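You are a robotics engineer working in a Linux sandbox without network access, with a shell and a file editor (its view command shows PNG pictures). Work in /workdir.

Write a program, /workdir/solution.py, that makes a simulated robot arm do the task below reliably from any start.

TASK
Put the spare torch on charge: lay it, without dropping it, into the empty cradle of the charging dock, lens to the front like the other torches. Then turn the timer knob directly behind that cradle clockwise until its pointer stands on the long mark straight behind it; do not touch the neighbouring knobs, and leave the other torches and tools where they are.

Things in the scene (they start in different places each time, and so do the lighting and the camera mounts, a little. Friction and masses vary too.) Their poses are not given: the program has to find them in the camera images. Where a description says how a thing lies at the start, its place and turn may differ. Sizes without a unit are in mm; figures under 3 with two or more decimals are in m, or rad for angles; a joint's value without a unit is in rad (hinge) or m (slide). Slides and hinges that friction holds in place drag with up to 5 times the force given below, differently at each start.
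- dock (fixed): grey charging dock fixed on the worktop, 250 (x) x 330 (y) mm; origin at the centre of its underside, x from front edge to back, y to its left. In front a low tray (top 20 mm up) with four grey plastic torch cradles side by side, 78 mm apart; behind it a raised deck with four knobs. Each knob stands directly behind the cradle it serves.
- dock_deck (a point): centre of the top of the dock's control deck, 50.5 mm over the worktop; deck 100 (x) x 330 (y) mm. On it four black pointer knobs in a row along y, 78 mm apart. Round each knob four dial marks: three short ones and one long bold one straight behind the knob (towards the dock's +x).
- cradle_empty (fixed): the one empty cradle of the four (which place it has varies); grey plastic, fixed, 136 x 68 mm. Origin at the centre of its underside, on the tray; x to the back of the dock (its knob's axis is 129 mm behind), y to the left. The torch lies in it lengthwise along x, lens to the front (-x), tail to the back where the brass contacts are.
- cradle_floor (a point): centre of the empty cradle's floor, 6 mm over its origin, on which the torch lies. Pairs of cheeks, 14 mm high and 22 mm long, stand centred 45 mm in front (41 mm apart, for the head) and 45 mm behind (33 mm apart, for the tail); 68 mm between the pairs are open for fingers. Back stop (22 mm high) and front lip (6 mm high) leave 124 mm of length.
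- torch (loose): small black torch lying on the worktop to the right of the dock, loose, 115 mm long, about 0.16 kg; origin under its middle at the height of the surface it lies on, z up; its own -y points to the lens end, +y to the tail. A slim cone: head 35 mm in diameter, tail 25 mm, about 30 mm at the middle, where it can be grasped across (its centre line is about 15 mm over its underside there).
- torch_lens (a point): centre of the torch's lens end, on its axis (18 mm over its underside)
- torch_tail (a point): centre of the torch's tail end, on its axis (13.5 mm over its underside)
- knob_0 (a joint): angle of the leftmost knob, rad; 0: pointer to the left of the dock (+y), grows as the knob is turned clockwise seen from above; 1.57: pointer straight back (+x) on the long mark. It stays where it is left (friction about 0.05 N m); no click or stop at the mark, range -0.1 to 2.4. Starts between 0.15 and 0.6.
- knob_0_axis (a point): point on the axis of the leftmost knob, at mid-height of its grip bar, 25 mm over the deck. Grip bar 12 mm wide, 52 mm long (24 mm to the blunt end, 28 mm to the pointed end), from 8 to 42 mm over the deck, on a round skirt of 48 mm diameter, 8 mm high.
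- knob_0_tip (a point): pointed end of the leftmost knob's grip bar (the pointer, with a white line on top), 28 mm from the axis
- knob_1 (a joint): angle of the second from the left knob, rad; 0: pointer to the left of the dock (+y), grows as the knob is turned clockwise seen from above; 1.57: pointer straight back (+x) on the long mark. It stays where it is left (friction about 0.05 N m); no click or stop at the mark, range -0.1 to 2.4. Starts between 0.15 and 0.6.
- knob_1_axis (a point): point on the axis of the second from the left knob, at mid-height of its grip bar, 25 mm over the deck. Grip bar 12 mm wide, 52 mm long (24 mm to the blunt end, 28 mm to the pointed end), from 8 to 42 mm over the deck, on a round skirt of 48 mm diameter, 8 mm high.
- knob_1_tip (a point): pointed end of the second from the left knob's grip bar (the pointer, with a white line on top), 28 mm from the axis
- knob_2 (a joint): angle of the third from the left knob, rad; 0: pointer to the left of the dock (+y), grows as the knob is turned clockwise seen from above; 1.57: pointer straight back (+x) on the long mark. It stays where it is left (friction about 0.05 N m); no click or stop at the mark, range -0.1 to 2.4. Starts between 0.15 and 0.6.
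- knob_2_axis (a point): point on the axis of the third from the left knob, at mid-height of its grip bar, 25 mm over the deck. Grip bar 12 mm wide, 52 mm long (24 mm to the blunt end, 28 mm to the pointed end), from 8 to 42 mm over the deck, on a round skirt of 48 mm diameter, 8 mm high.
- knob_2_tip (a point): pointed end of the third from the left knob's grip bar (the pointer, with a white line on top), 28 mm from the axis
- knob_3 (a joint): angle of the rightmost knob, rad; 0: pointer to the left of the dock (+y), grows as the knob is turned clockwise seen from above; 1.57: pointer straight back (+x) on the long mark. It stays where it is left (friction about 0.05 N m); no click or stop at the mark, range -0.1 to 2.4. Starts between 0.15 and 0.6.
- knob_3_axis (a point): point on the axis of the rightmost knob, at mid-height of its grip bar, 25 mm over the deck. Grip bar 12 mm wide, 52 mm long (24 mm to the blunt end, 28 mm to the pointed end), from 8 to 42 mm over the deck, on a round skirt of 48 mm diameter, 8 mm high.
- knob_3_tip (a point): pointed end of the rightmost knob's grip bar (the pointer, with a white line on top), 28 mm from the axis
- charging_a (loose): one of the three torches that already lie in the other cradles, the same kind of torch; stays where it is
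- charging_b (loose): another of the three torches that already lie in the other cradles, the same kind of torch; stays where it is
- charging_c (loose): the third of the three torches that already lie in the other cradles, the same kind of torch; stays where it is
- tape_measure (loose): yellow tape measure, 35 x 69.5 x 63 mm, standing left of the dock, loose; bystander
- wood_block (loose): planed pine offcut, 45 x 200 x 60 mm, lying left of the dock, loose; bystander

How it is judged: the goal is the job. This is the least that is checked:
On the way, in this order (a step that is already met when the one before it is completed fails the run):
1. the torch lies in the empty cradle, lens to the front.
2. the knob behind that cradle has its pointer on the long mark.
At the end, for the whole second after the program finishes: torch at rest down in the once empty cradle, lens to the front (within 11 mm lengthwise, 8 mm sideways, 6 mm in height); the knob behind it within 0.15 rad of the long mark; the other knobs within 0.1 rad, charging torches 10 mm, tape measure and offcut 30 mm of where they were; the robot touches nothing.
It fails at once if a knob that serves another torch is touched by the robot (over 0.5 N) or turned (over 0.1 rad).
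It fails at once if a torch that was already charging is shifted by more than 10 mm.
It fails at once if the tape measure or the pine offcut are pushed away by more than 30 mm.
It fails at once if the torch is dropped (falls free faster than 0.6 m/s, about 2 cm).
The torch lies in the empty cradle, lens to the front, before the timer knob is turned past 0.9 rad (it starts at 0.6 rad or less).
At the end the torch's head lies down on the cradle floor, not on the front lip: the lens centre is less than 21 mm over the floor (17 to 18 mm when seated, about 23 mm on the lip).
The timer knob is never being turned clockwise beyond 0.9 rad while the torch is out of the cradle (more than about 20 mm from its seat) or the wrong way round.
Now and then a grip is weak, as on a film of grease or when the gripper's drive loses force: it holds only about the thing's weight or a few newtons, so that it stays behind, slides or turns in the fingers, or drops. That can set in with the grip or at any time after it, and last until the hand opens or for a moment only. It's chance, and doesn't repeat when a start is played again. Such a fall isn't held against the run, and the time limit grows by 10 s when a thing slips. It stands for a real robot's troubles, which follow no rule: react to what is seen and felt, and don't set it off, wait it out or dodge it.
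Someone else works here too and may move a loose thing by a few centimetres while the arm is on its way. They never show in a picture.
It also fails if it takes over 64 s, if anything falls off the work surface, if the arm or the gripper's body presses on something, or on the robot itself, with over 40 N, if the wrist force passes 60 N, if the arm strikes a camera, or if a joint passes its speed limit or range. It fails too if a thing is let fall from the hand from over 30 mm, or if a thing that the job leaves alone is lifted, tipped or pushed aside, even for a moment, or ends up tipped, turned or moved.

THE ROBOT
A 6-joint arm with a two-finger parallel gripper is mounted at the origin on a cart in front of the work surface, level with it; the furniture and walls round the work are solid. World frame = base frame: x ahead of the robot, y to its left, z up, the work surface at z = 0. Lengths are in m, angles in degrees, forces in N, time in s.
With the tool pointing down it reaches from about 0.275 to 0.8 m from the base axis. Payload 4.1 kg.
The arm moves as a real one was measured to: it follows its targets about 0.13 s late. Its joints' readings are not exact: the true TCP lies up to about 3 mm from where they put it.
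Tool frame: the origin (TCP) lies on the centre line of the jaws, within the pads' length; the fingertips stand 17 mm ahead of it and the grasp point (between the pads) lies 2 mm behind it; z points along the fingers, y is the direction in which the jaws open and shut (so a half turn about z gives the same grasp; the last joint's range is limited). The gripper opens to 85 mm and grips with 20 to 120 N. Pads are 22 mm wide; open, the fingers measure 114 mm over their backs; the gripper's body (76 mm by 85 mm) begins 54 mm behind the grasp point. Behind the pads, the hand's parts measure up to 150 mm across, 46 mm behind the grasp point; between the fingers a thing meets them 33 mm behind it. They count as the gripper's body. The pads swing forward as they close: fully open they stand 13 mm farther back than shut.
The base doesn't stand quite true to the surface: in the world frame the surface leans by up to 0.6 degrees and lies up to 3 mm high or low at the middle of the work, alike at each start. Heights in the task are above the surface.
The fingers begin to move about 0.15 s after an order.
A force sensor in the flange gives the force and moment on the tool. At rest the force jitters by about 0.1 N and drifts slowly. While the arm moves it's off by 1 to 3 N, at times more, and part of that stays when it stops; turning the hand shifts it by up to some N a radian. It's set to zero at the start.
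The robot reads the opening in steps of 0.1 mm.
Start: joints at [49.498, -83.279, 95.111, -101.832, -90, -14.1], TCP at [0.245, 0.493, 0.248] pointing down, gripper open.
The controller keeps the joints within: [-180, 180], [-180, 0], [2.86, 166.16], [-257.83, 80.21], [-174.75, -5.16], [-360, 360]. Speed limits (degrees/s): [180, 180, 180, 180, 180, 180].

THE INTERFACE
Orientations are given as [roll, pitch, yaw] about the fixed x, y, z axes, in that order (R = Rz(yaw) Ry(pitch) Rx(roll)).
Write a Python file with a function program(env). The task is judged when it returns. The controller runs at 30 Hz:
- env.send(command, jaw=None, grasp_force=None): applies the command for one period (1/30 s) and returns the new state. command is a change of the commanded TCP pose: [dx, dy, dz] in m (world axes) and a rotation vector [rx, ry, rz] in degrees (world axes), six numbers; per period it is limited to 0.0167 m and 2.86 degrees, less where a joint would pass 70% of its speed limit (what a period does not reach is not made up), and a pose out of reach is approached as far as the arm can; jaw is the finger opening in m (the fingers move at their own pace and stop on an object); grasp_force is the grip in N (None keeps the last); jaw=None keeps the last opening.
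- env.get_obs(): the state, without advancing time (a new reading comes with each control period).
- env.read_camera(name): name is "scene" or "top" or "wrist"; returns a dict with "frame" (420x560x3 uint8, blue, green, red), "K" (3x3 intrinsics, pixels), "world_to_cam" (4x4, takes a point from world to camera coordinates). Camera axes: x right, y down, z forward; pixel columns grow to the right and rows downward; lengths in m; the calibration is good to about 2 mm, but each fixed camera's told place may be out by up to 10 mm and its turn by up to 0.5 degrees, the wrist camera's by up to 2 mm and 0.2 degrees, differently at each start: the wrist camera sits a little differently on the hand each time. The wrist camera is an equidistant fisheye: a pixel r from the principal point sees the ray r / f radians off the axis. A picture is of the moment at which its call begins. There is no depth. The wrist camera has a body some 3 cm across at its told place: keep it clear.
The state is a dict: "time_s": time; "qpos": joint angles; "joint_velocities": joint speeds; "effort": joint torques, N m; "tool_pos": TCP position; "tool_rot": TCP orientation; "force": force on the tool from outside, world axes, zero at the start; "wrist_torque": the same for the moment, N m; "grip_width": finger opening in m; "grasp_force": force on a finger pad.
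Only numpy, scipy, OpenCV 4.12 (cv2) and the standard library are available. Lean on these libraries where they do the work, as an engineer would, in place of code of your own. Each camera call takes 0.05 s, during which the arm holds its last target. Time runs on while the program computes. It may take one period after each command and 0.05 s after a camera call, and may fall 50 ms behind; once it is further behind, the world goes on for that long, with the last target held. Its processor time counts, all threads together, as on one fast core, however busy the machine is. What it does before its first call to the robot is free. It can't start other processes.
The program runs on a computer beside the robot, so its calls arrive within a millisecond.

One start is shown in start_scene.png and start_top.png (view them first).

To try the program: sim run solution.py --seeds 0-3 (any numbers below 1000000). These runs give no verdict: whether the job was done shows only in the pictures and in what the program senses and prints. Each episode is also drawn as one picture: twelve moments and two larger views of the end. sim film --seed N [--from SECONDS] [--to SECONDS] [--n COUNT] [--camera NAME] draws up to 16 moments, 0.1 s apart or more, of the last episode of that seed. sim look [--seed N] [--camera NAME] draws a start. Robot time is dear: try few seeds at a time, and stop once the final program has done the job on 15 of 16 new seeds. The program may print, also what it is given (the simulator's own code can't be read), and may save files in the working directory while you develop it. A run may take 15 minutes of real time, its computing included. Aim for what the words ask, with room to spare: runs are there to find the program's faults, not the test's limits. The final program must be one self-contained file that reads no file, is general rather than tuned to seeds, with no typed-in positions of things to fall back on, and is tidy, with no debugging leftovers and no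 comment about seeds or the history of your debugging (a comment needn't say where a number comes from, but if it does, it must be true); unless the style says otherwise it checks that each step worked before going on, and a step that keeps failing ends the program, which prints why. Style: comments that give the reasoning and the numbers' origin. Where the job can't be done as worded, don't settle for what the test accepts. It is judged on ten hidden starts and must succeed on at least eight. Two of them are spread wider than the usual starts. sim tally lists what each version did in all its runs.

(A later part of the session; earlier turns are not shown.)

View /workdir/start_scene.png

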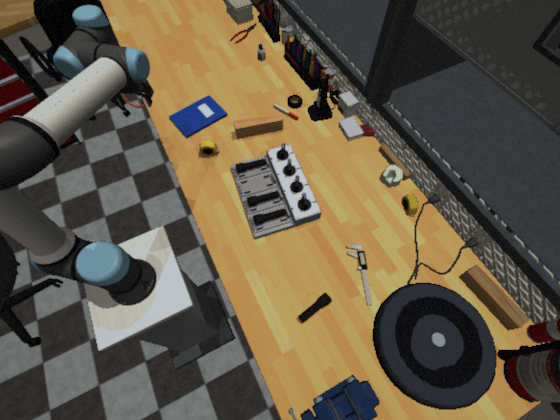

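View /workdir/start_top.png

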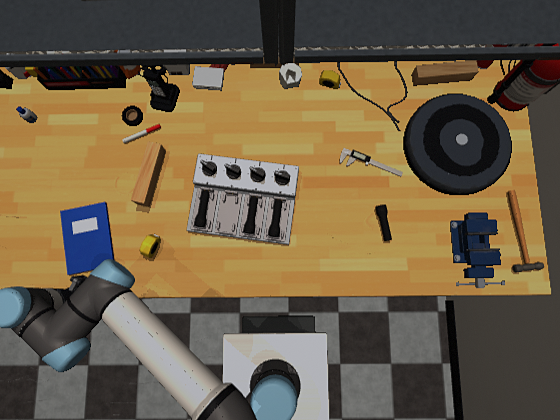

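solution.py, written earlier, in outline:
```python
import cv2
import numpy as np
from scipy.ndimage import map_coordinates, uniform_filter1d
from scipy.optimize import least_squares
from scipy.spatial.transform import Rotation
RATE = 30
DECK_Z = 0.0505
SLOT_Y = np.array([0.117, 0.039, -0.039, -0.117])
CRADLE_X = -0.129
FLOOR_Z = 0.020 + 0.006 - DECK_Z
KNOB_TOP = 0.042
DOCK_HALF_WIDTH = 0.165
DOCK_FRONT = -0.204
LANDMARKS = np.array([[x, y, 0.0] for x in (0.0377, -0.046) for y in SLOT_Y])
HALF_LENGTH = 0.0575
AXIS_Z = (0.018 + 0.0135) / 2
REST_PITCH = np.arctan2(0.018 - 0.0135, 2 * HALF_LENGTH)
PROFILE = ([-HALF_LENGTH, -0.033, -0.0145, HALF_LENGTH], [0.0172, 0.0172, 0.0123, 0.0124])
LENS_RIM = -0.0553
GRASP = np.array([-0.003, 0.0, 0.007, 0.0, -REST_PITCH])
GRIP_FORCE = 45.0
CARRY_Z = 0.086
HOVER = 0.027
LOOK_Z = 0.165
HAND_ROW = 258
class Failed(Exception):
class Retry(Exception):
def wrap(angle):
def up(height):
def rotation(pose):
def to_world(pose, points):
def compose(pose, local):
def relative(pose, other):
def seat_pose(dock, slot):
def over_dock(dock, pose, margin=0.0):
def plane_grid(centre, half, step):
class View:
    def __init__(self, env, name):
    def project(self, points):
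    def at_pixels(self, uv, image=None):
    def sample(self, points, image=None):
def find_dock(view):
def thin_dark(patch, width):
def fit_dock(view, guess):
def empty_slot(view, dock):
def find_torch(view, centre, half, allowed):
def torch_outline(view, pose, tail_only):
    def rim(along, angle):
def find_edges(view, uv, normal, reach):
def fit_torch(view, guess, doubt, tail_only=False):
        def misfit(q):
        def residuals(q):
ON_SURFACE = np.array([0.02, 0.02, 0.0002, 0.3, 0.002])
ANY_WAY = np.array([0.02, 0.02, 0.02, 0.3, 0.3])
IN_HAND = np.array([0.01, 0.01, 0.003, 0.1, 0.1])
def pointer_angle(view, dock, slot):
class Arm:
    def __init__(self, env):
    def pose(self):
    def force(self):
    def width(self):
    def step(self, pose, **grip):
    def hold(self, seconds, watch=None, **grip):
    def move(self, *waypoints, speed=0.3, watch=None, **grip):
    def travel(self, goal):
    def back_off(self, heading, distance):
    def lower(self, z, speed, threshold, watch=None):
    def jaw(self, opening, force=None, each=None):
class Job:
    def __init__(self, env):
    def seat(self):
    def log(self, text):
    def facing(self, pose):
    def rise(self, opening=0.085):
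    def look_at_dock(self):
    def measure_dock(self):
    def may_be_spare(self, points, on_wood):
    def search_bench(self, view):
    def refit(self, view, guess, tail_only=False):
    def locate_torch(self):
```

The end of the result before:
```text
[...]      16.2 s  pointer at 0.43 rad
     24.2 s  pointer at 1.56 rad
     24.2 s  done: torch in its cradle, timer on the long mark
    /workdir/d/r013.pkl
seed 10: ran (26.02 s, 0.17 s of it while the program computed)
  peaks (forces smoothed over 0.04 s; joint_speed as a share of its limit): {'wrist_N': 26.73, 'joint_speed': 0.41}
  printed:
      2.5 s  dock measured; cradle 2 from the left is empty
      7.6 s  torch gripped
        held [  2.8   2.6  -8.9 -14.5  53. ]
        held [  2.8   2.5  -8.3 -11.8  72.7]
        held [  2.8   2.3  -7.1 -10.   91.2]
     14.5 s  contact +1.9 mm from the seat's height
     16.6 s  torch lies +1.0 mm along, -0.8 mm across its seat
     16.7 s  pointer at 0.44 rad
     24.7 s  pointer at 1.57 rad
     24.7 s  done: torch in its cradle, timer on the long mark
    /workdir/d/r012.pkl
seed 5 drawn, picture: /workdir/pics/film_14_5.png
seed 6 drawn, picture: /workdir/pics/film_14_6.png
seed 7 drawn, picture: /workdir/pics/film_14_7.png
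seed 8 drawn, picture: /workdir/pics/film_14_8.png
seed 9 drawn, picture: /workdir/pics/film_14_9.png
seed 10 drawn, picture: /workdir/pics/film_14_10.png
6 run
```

```bash
cd /workdir; python3 - <<'E'
import pickle,cv2,numpy as np
S,L=pickle.load(open('d/r011.pkl','rb'))
I=[]
for i,(n,c,s) in enumerate(S):
    if s and (14<s['time_s']<19 or 28<s['time_s']<34) :
        im=cv2.resize(cv2.convertScaleAbs(c['frame'][90:320,190:340],alpha=1.6),None,fx=3,fy=3); cv2.putText(im,f"{i} {s['time_s']:.1f}",(5,25),0,.8,(0,0,255),2); I.append(im)
cv2.imwrite('m.png',np.hstack(I))
for s in L:
    if 16.2<s['time_s']<17.4: print(round(s['time_s'],2),s['tool_pos'].round(4),s['force'].round(1),s['wrist_torque'].round(2),round(s['grip_width'],4),round(s['grasp_force'],1))
E
cat > off4.py <<'E'
from solution import *
import pickle,sys
np.set_printoptions(precision=1,suppress=True,linewidth=190)
class E:
    def __init__(s,c): s.c=c
    def read_camera(s,n): return s.c
H=np.array([.0027,.001,-.007,0,REST_PITCH])
for mode in ['max','g','g2.2','g1.5']:
  print(mode); A=[]
  for r in range(4,14):
    S,L=pickle.load(open(f'd/r{r:03d}.pkl','rb')); o=[]
    for n,c,s in S:
        if s and (.027<s['grip_width']<.034 or (s['tool_pos'][2]<.026)):
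            v=View(E(c),n); g=c['frame'][...,1].astype(np.float32)
            if mode=='g': v.light=g
            elif mode!='max': v.light=(g/150)**float(mode[1:])*150+10
            hand=np.r_[s['tool_pos'],np.radians(s['tool_rot'][[2,1]])]
            t=fit_torch(v,compose(hand,H),IN_HAND,True); o.append(relative(hand,t)[[2,4]]*1e3 if t is not None else [np.nan]*2)
    A.append(np.ravel(o[:4]))
  A=np.array(A); print(A if mode in('max','g') else '',np.nanmean(A,0),np.nanstd(A,0))
E
python3 off4.py
```

View /workdir/m.png

```text
16.23 [0.5529 0.1587 0.0517] [ 4.  -2.4  3.4] [-0.13 -0.98 -0.01] 0.0287 46.2
16.27 [0.5531 0.1587 0.0514] [ 4.2 -1.8  3.9] [-0.14 -1.07 -0.01] 0.0287 46.3
16.3 [0.5531 0.1587 0.0512] [ 4.1 -2.4  5.7] [-0.15 -1.16  0.  ] 0.0287 46.4
16.33 [0.5529 0.1587 0.0507] [ 7.  -2.4 -1.8] [-0.08 -2.08 -0.03] 0.0287 45.7
16.37 [0.5531 0.1587 0.0504] [ 6.7 -3.2  0.1] [-0.24 -1.89 -0.  ] 0.0287 45.6
16.4 [0.5532 0.1586 0.0501] [ 6.8 -3.4  1.6] [-0.21 -1.88 -0.  ] 0.0287 45.7
16.43 [0.5532 0.1586 0.0498] [ 2.9 -3.5  9.8] [-0.27 -0.79 -0.  ] 0.0287 46.5
16.47 [0.5533 0.1586 0.0498] [ 0.  -3.6 15.5] [-0.35 -0.02  0.01] 0.0287 46.9
16.5 [0.5534 0.1586 0.0498] [ 0.2 -3.2 11. ] [-0.29 -0.09 -0.  ] 0.0287 46.4
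16.53 [0.5534 0.1586 0.0499] [ 1.5 -2.9  4.8] [-0.21 -0.38  0.01] 0.0287 45.9
16.57 [0.5535 0.1586 0.05  ] [ 1.9 -2.7  2.3] [-0.19 -0.55  0.02] 0.0287 45.7
16.6 [0.5535 0.1586 0.05  ] [ 1.9 -2.6  1.1] [-0.17 -0.58  0.02] 0.0287 45.6
16.63 [0.5535 0.1586 0.05  ] [ 1.9 -3.   0.7] [-0.17 -0.59  0.  ] 0.0287 45.5
16.67 [0.5535 0.1586 0.05  ] [ 2.1 -2.8  0.3] [-0.17 -0.59  0.  ] 0.0287 45.5
16.7 [0.5535 0.1586 0.05  ] [ 2.4 -2.7  0.1] [-0.16 -0.63  0.01] 0.0287 45.5
16.73 [0.5535 0.1586 0.05  ] [ 0.6 -2.3 -0.6] [-0.04 -0.21 -0.02] 0.0302 7.4
16.77 [0.5533 0.1586 0.0499] [-0.4 -2.5 -0.3] [-0.06  0.06 -0.03] 0.0346 0.0
16.8 [0.5533 0.1586 0.0499] [-0.1 -2.2  0.3] [-0.04  0.05 -0.03] 0.0395 0.0
16.83 [0.5532 0.1586 0.0498] [ 0.4 -2.4  0.2] [-0.05  0.04 -0.03] 0.0444 0.0
16.87 [0.5532 0.1586 0.0498] [ 0.2 -2.8  0.2] [-0.05  0.03 -0.03] 0.0459 0.0
16.9 [0.5532 0.1586 0.0498] [ 0.2 -2.5  0.3] [-0.04  0.03 -0.03] 0.046 0.0
16.93 [0.5532 0.1586 0.0498] [ 0.1 -2.6 -0. ] [-0.05  0.03 -0.03] 0.046 0.0
16.97 [0.5532 0.1586 0.0498] [-0.  -2.5  0.4] [-0.05  0.04 -0.02] 0.046 0.0
17.0 [0.5532 0.1586 0.0498] [ 0.1 -2.9  0.4] [-0.05  0.03 -0.02] 0.046 0.0
17.03 [0.5532 0.1586 0.0498] [ 0.  -2.4  0.5] [-0.05  0.03 -0.03] 0.046 0.0
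17.07 [0.5532 0.1586 0.0499] [-0.3 -2.4 -0.4] [-0.05  0.05 -0.02] 0.046 0.0
17.1 [0.5531 0.1586 0.0503] [ 0.3 -2.3 -0.7] [-0.06  0.05 -0.03] 0.046 0.0
17.13 [0.5531 0.1586 0.0513] [-0.7 -1.9 -0.8] [-0.05  0.07 -0.03] 0.046 0.0
17.17 [0.553  0.1586 0.053 ] [-0.4 -3.5  0.1] [-0.06  0.06 -0.02] 0.046 0.0
17.2 [0.553  0.1586 0.0554] [ 0.7 -2.1 -0.3] [-0.04  0.04 -0.01] 0.046 0.0
17.23 [0.553  0.1586 0.0588] [ 0.2 -2.7 -0.2] [-0.05  0.05 -0.03] 0.046 0.0
17.27 [0.553  0.1586 0.063 ] [ 0.2 -3.1 -1.5] [-0.05  0.06 -0.02] 0.046 0.0
17.3 [0.553  0.1586 0.0681] [ 0.4 -1.9  0.3] [-0.04  0.06 -0.01] 0.046 0.0
17.33 [0.5531 0.1586 0.0741] [-0.  -2.2 -1.4] [-0.05  0.06 -0.02] 0.046 0.0
17.37 [0.5532 0.1586 0.0809] [ 0.6 -2.9  0.4] [-0.05  0.04 -0.02] 0.046 0.0
max
[[-6.5 50.9 -6.4 64.2 -6.5 73.3 -7.2 21.6]
 [-8.3 63.3 -8.7 64.9 -8.2 83.4 -7.6 74.4]
 [-6.9 51.9 -7.3 50.8 -6.1 97.3 -6.5 60.5]
 [-7.  80.  -7.2 82.6 -8.7 67.7 -7.2 51. ]
 [-7.9 58.2 -8.  61.5 -8.3 58.8 -7.1 65.8]
 [-6.7 43.7 -6.1 60.9 -6.3 53.7 -5.  67.5]
 [-6.5 61.5 -6.7 71.9 -7.  80.5 -6.3 80.6]
 [-6.4 53.7 -7.  48.9 -6.3 62.5 -5.7 61.6]
 [-7.9 71.9 -8.9 53.3 -8.  81.3 -6.9 93.8]
 [-6.  53.3 -6.2 66.2 -5.8 77.1 -4.3 90.7]] [-7.  58.8 -7.3 62.5 -7.1 73.6 -6.4 66.7] [ 0.7 10.2  0.9  9.6  1.  12.4  1.  19.8]
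g
[[-6.7 34.3 -6.2 62.6 -6.2 66.8 -7.3 23.3]
 [-8.2 58.1 -8.2 64.3 -8.3 65.1 -7.4 82.6]
 [-6.5 43.7 -6.8 50.3 -5.9 80.6 -6.5 61.1]
 [-6.6 75.4 -7.  74.9 -7.5 68.3 -7.  61.7]
 [-7.4 56.5 -7.5 58.6 -8.  47.  -7.5 56.8]
 [-6.4 42.5 -5.9 60.1 -5.8 57.9 -5.1 70.3]
 [-6.6 44.7 -6.6 60.8 -6.5 76.2 -6.4 78.4]
 [-6.7 34.3 -7.2 40.6 -6.6 44.2 -5.8 61.8]
 [-7.8 65.1 -8.1 58.3 -7.6 76.  -7.5 79.4]
 [-5.8 53.6 -6.2 58.2 -5.5 73.1 -4.3 88.9]] [-6.9 50.8 -7.  58.9 -6.8 65.5 -6.5 66.4] [ 0.7 12.7  0.8  8.4  0.9 11.7  1.  17.7]
g2.2
 [-4.7 28.8 -4.5 57.6 -4.6 60.4 -4.  64.7] [ 0.8 34.9  0.9 11.7  0.9 13.7  1.4 22.7]
g1.5
 [-5.9 41.6 -5.9 56.7 -5.8 61.4 -5.3 66.5] [ 0.7 18.8  0.8  9.   0.9 13.   1.2 16.5]
```

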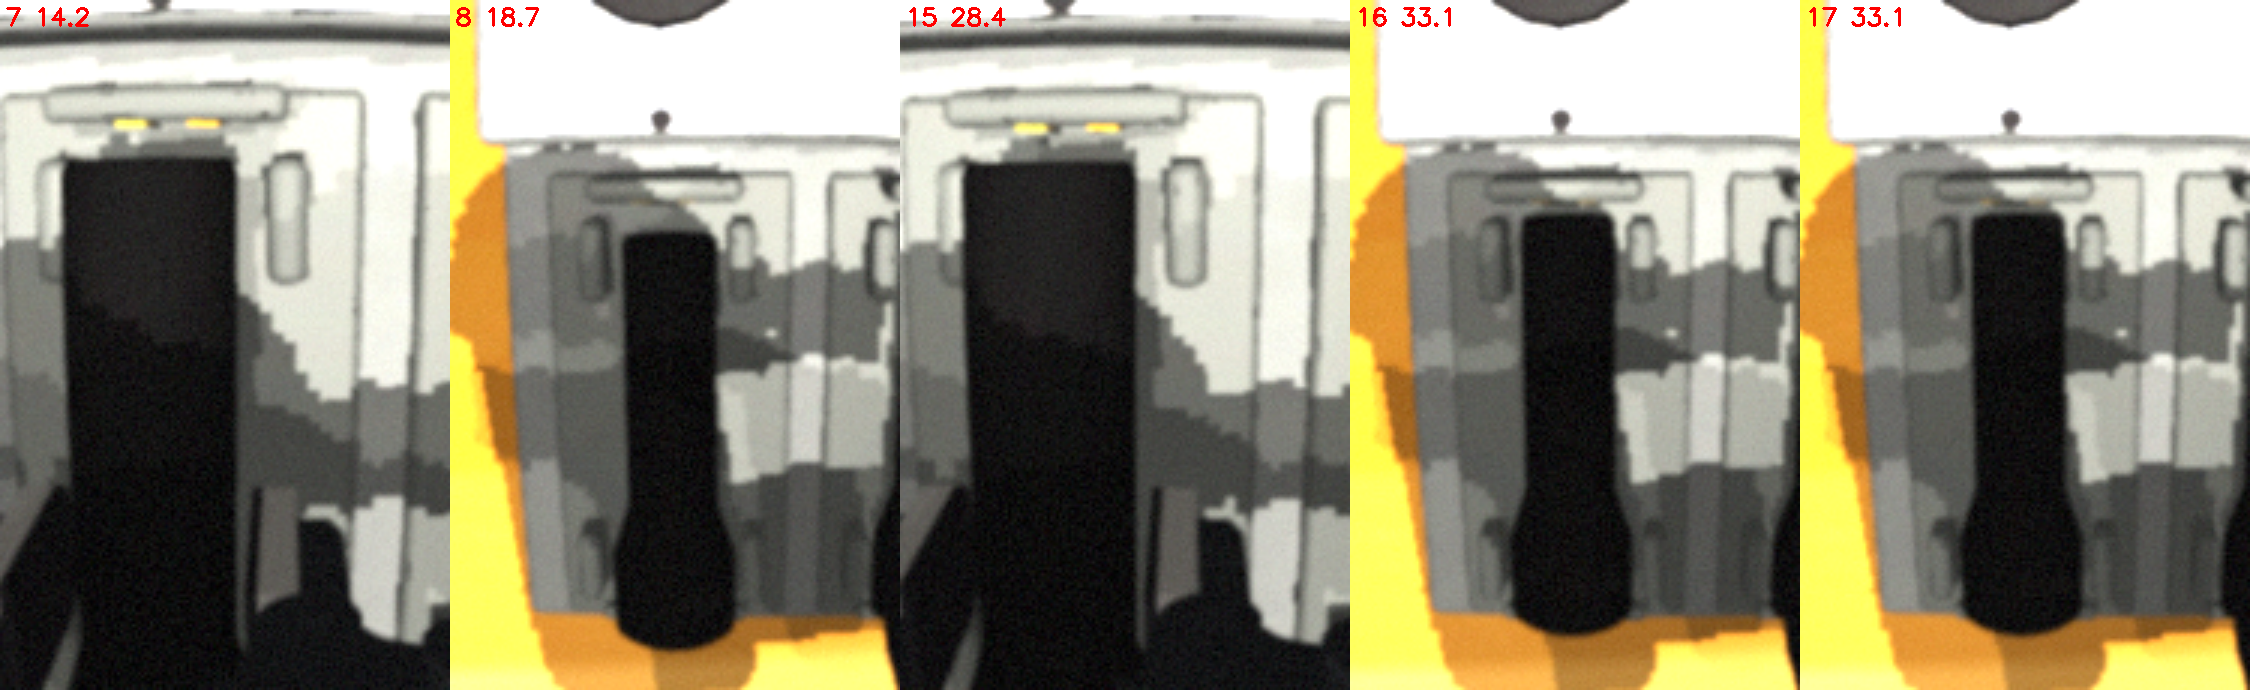

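```bash
cd /workdir; python3 - <<'E'
import pickle,cv2,numpy as np
for r,a,b in (('011',14.2,16.5),('011',29.6,31.1),('013',13,14.2)):
  S,L=pickle.load(open(f'd/r{r}.pkl','rb')); print(r)
  for s in L[::1 if a==14.2 else 2]:
    if a<s['time_s']<b: print(round(s['time_s'],2),s['tool_pos'].round(4),s['force'].round(1),s['wrist_torque'].round(2),round(s['grip_width'],4),round(s['grasp_force'],1))
E
sim film --seed 7 --from 14.5 --to 17.5 --n 12 --camera wrist
```

```text
011
14.23 [0.5524 0.1586 0.0745] [-0.4 -2.6 -2.1] [-0.05  0.07 -0.02] 0.0295 44.4
14.27 [0.5525 0.1586 0.0745] [-0.8 -2.2 -2.2] [-0.06  0.07 -0.02] 0.0295 44.4
14.3 [0.5525 0.1586 0.0745] [-0.5 -2.6 -1.9] [-0.06  0.07 -0.03] 0.0295 44.4
14.33 [0.5525 0.1586 0.0744] [-0.5 -2.6 -1.6] [-0.06  0.06 -0.03] 0.0295 44.4
14.37 [0.5525 0.1587 0.0742] [-0.6 -2.5 -2.6] [-0.07  0.06 -0.03] 0.0295 44.4
14.4 [0.5524 0.1587 0.074 ] [-0.2 -2.6 -1.6] [-0.06  0.05 -0.03] 0.0295 44.4
14.43 [0.5524 0.1587 0.0738] [-0.7 -2.8 -1.9] [-0.06  0.07 -0.03] 0.0295 44.4
14.47 [0.5524 0.1587 0.0735] [-0.5 -2.7 -1.8] [-0.07  0.05 -0.02] 0.0295 44.4
14.5 [0.5524 0.1587 0.0732] [-0.8 -2.9 -1.8] [-0.06  0.06 -0.02] 0.0295 44.4
14.53 [0.5524 0.1587 0.0729] [-0.7 -2.2 -1.6] [-0.05  0.06 -0.03] 0.0295 44.4
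14.57 [0.5524 0.1587 0.0727] [-0.4 -2.7 -1.8] [-0.07  0.06 -0.02] 0.0295 44.4
14.6 [0.5523 0.1588 0.0724] [-1.1 -2.2 -2.1] [-0.06  0.07 -0.02] 0.0295 44.4
14.63 [0.5523 0.1588 0.0722] [-1.  -2.6 -2.3] [-0.06  0.07 -0.03] 0.0295 44.4
14.67 [0.5523 0.1588 0.0721] [-1.  -2.3 -2.1] [-0.05  0.07 -0.02] 0.0295 44.4
14.7 [0.5523 0.1588 0.072 ] [-0.7 -2.4 -2.2] [-0.05  0.06 -0.02] 0.0295 44.4
14.73 [0.5523 0.1588 0.072 ] [ 0.3 -3.1 -1.6] [-0.15 -0.23 -0.03] 0.0295 44.3
14.77 [0.5524 0.1587 0.072 ] [-3.3 -2.4 -3.2] [-0.01  0.75 -0.01] 0.0287 50.4
14.8 [0.5523 0.1588 0.0719] [-0.7 -2.7 -1.5] [-0.07  0.08 -0.02] 0.0287 45.5
14.83 [0.5523 0.1588 0.0719] [-0.7 -2.9 -2.2] [-0.07  0.05 -0.02] 0.0287 45.5
14.87 [0.5523 0.1588 0.072 ] [-0.9 -2.9 -1.4] [-0.07  0.05 -0.03] 0.0287 45.5
14.9 [0.5523 0.1588 0.072 ] [-0.4 -2.5 -1.6] [-0.07  0.06 -0.02] 0.0287 45.5
14.93 [0.5523 0.1588 0.0719] [-0.7 -2.8 -1.6] [-0.06  0.05 -0.03] 0.0287 45.5
14.97 [0.5523 0.1588 0.0719] [-0.8 -3.  -1.7] [-0.07  0.06 -0.03] 0.0287 45.5
15.0 [0.5524 0.1588 0.0719] [-0.7 -2.7 -1.4] [-0.07  0.06 -0.03] 0.0287 45.5
15.03 [0.5524 0.1588 0.0716] [-0.9 -2.7 -1.1] [-0.06  0.05 -0.03] 0.0287 45.5
15.07 [0.5524 0.1588 0.0711] [ 0.  -2.4 -1.1] [-0.05  0.05 -0.03] 0.0287 45.5
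15.1 [0.5524 0.1588 0.0705] [-0.1 -2.2 -0.4] [-0.06  0.03 -0.02] 0.0287 45.5
15.13 [0.5524 0.1588 0.0697] [-0.1 -2.5 -0.9] [-0.06  0.04 -0.03] 0.0287 45.5
15.17 [0.5523 0.1588 0.069 ] [-0.1 -1.8 -1.6] [-0.05  0.04 -0.03] 0.0287 45.5
15.2 [0.5523 0.1588 0.0682] [ 0.2 -2.6 -1.2] [-0.06  0.05 -0.04] 0.0287 45.5
15.23 [0.5523 0.1588 0.0673] [-0.4 -2.5 -1.4] [-0.05  0.06 -0.01] 0.0287 45.5
15.27 [0.5523 0.1588 0.0665] [ 0.  -2.9 -1.1] [-0.05  0.03 -0.03] 0.0287 45.5
15.3 [0.5523 0.1588 0.0657] [ 0.3 -2.9 -0.2] [-0.06  0.03 -0.03] 0.0287 45.5
15.33 [0.5523 0.1588 0.0648] [-0.4 -2.9 -0.9] [-0.05  0.03 -0.03] 0.0287 45.5
15.37 [0.5523 0.1588 0.064 ] [ 0.  -3.1 -0.4] [-0.07  0.04 -0.03] 0.0287 45.5
15.4 [0.5523 0.1588 0.0632] [-0.5 -2.  -0.8] [-0.06  0.03 -0.02] 0.0287 45.5
15.43 [0.5523 0.1588 0.0624] [-0.7 -1.5 -1.3] [-0.04  0.06 -0.02] 0.0287 45.5
15.47 [0.5523 0.1588 0.0615] [-0.6 -1.7 -1.2] [-0.05  0.05 -0.01] 0.0287 45.5
15.5 [0.5523 0.1588 0.0607] [-0.5 -1.9 -1. ] [-0.05  0.04 -0.03] 0.0287 45.5
15.53 [0.5523 0.1588 0.0599] [-1.3 -2.3 -1.1] [-0.05  0.04 -0.02] 0.0287 45.5
15.57 [0.5523 0.1588 0.059 ] [-1.1 -2.3 -0.1] [-0.04  0.04 -0.01] 0.0287 45.5
15.6 [0.5523 0.1588 0.0582] [-1.  -2.4 -0.9] [-0.05  0.04 -0.01] 0.0287 45.5
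15.63 [0.5523 0.1588 0.0574] [-0.5 -3.  -1.2] [-0.06  0.03 -0.03] 0.0287 45.5
15.67 [0.5523 0.1588 0.0565] [-0.6 -3.3 -1.1] [-0.06  0.03 -0.04] 0.0287 45.5
15.7 [0.5523 0.1588 0.0557] [ 0.2 -2.9 -1.3] [-0.05  0.03 -0.02] 0.0287 45.5
15.73 [0.5523 0.1588 0.0549] [ 0.3 -3.3 -1.5] [-0.07 -0.06 -0.03] 0.0287 45.6
15.77 [0.5524 0.1587 0.0542] [ 1.1 -2.6  0.1] [-0.13 -0.27 -0.  ] 0.0287 45.7
15.8 [0.5524 0.1587 0.0538] [ 1.2 -1.9 -0. ] [-0.08 -0.35 -0.01] 0.0287 45.8
15.83 [0.5525 0.1587 0.0536] [ 1.7 -1.9  0.3] [-0.08 -0.38 -0.01] 0.0287 45.8
15.87 [0.5526 0.1587 0.0534] [ 0.8 -1.5  1.2] [-0.08 -0.4  -0.  ] 0.0287 45.8
15.9 [0.5526 0.1587 0.0533] [ 1.4 -1.7  1. ] [-0.08 -0.4  -0.  ] 0.0287 45.8
15.93 [0.5526 0.1587 0.0533] [ 1.3 -1.8  1.2] [-0.07 -0.41 -0.01] 0.0287 45.8
15.97 [0.5526 0.1587 0.0533] [ 1.1 -1.9  1.1] [-0.08 -0.4  -0.01] 0.0287 45.8
16.0 [0.5526 0.1587 0.0532] [ 1.5 -1.5  1.4] [-0.08 -0.42 -0.  ] 0.0287 45.8
16.03 [0.5527 0.1587 0.0531] [ 1.4 -1.6  1.7] [-0.08 -0.44 -0.01] 0.0287 45.9
16.07 [0.5527 0.1587 0.0529] [ 1.5 -2.4  1.7] [-0.09 -0.51 -0.01] 0.0287 45.9
16.1 [0.5527 0.1587 0.0527] [ 1.4 -2.1  2.2] [-0.08 -0.58 -0.02] 0.0287 45.9
16.13 [0.5528 0.1587 0.0525] [ 2.4 -1.9  1.6] [-0.1  -0.68 -0.02] 0.0287 46.0
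16.17 [0.5528 0.1587 0.0522] [ 2.  -1.5  3.1] [-0.08 -0.75 -0.01] 0.0287 46.0
16.2 [0.5529 0.1587 0.0519] [ 3.6 -2.2  2.3] [-0.1  -0.84 -0.01] 0.0287 46.1
16.23 [0.5529 0.1587 0.0517] [ 4.  -2.4  3.4] [-0.13 -0.98 -0.01] 0.0287 46.2
16.27 [0.5531 0.1587 0.0514] [ 4.2 -1.8  3.9] [-0.14 -1.07 -0.01] 0.0287 46.3
16.3 [0.5531 0.1587 0.0512] [ 4.1 -2.4  5.7] [-0.15 -1.16  0.  ] 0.0287 46.4
16.33 [0.5529 0.1587 0.0507] [ 7.  -2.4 -1.8] [-0.08 -2.08 -0.03] 0.0287 45.7
16.37 [0.5531 0.1587 0.0504] [ 6.7 -3.2  0.1] [-0.24 -1.89 -0.  ] 0.0287 45.6
16.4 [0.5532 0.1586 0.0501] [ 6.8 -3.4  1.6] [-0.21 -1.88 -0.  ] 0.0287 45.7
16.43 [0.5532 0.1586 0.0498] [ 2.9 -3.5  9.8] [-0.27 -0.79 -0.  ] 0.0287 46.5
16.47 [0.5533 0.1586 0.0498] [ 0.  -3.6 15.5] [-0.35 -0.02  0.01] 0.0287 46.9
011
29.63 [0.5529 0.1586 0.0644] [-1.1 -2.4 -0.7] [-0.05  0.07 -0.03] 0.0295 44.4
29.7 [0.5529 0.1586 0.0627] [-0.8 -2.  -1.3] [-0.04  0.09 -0.02] 0.0295 44.4
29.77 [0.5529 0.1586 0.0611] [-0.8 -2.9 -0.8] [-0.04  0.08 -0.02] 0.0295 44.4
29.83 [0.5529 0.1586 0.0594] [-1.  -2.  -0.8] [-0.05  0.07 -0.02] 0.0295 44.4
29.9 [0.5529 0.1586 0.0577] [-0.2 -2.5 -1.9] [-0.06  0.07 -0.03] 0.0295 44.4
29.97 [0.5529 0.1586 0.056 ] [-0.1 -1.9 -0.5] [-0.03  0.07 -0.02] 0.0295 44.4
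30.03 [0.5529 0.1586 0.0545] [-0.  -1.9 -0.9] [-0.04  0.07 -0.02] 0.0295 44.4
30.1 [0.5529 0.1586 0.0537] [-1.  -1.4 -1.2] [-0.04  0.09 -0.01] 0.0295 44.4
30.17 [0.5529 0.1586 0.0534] [-1.1 -1.9 -0.3] [-0.03  0.08 -0.02] 0.0295 44.4
30.23 [0.5529 0.1586 0.0533] [-1.  -1.2 -0.6] [-0.03  0.1  -0.01] 0.0295 44.4
30.3 [0.5529 0.1586 0.0532] [-0.9 -2.4  0. ] [-0.04  0.08 -0.01] 0.0295 44.4
30.37 [0.5529 0.1586 0.0527] [-0.6 -2.2 -1.4] [-0.05  0.08 -0.01] 0.0295 44.4
30.43 [0.5529 0.1586 0.0521] [-0.8 -1.9 -0.5] [-0.03  0.07 -0.02] 0.0295 44.4
30.5 [0.5529 0.1586 0.0515] [-0.4 -1.9 -0.4] [-0.03  0.08 -0.02] 0.0295 44.4
30.57 [0.5529 0.1586 0.0508] [-0.5 -1.9 -1. ] [-0.03  0.09 -0.01] 0.0295 44.4
30.63 [0.5529 0.1586 0.0501] [-0.5 -1.5 -0.5] [-0.04  0.09 -0.01] 0.0295 44.4
30.7 [0.553  0.1586 0.0495] [-0.6 -1.1  0.2] [-0.03  0.06 -0.01] 0.0295 44.6
30.77 [0.5531 0.1586 0.049 ] [-0.5 -2.2  1.6] [-0.05  0.   -0.01] 0.0295 44.8
30.83 [0.5532 0.1586 0.0485] [-1.2 -2.5  8.4] [-0.07  0.42 -0.01] 0.0295 45.5
30.9 [0.5534 0.1586 0.0484] [-2.9 -2.4 10.2] [-0.13  0.94 -0.03] 0.0295 45.5
30.97 [0.5533 0.1586 0.0485] [-1.  -2.5  3. ] [-0.05  0.29 -0.02] 0.0295 44.9
31.03 [0.5533 0.1586 0.0486] [-0.4 -2.3  2.3] [-0.04  0.2  -0.03] 0.0295 44.8
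013
13.03 [ 0.5548 -0.0381  0.0597] [-1.6 -1.9 -1.6] [-0.    0.09  0.06] 0.0295 44.4
13.09 [ 0.5548 -0.0381  0.0581] [-1.8 -1.6 -1.9] [-0.01  0.08  0.04] 0.0295 44.4
13.16 [ 0.5548 -0.0381  0.0564] [-2.5 -2.3 -1.3] [-0.    0.08  0.06] 0.0295 44.4
13.22 [ 0.5548 -0.0381  0.0547] [-2.2 -3.4 -2. ] [0.   0.08 0.07] 0.0295 44.4
13.29 [ 0.5548 -0.0381  0.0531] [-2.  -2.3 -1.7] [0.   0.09 0.07] 0.0295 44.4
13.36 [ 0.5547 -0.038   0.0519] [-2.7 -1.9 -1.9] [-0.01  0.08  0.06] 0.0295 44.4
13.43 [ 0.5547 -0.038   0.0514] [-2.8 -1.7 -1.4] [-0.    0.09  0.05] 0.0295 44.4
13.49 [ 0.5548 -0.0381  0.0512] [-2.5 -2.2 -1.7] [-0.01  0.09  0.06] 0.0295 44.5
13.56 [ 0.5548 -0.0381  0.0511] [-2.3 -1.8 -1.8] [0.   0.09 0.06] 0.0295 44.5
13.62 [ 0.5548 -0.0381  0.0508] [-2.3 -1.7 -0.9] [0.01 0.06 0.05] 0.0295 44.5
13.69 [ 0.5549 -0.0381  0.0504] [-1.5 -1.8 -0.3] [0.02 0.05 0.06] 0.0295 44.7
13.76 [ 0.555  -0.0381  0.0498] [-1.3 -1.7  0.7] [0.03 0.01 0.06] 0.0295 44.8
13.82 [ 0.555  -0.0381  0.0493] [-1.2 -2.   2.5] [ 0.07 -0.02  0.06] 0.0295 45.0
13.89 [ 0.5552 -0.0381  0.0488] [-0.7 -1.6  5.1] [ 0.15 -0.09  0.04] 0.0295 45.3
13.96 [ 0.5552 -0.0381  0.0488] [-2.  -1.7  3.1] [0.14 0.29 0.05] 0.0295 45.0
14.03 [ 0.5552 -0.0381  0.049 ] [-2.8 -1.5  2.5] [0.13 0.42 0.04] 0.0295 44.9
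14.09 [ 0.5552 -0.0381  0.0491] [-2.5 -1.4  1.9] [0.11 0.39 0.04] 0.0295 44.8
14.16 [ 0.5552 -0.0381  0.0491] [-1.4 -2.2 -0.6] [-0.04 -0.    0.04] 0.0308 5.7
picture: /workdir/pics/part_0_7.png
```

View /workdir/pics/part_0_7.png

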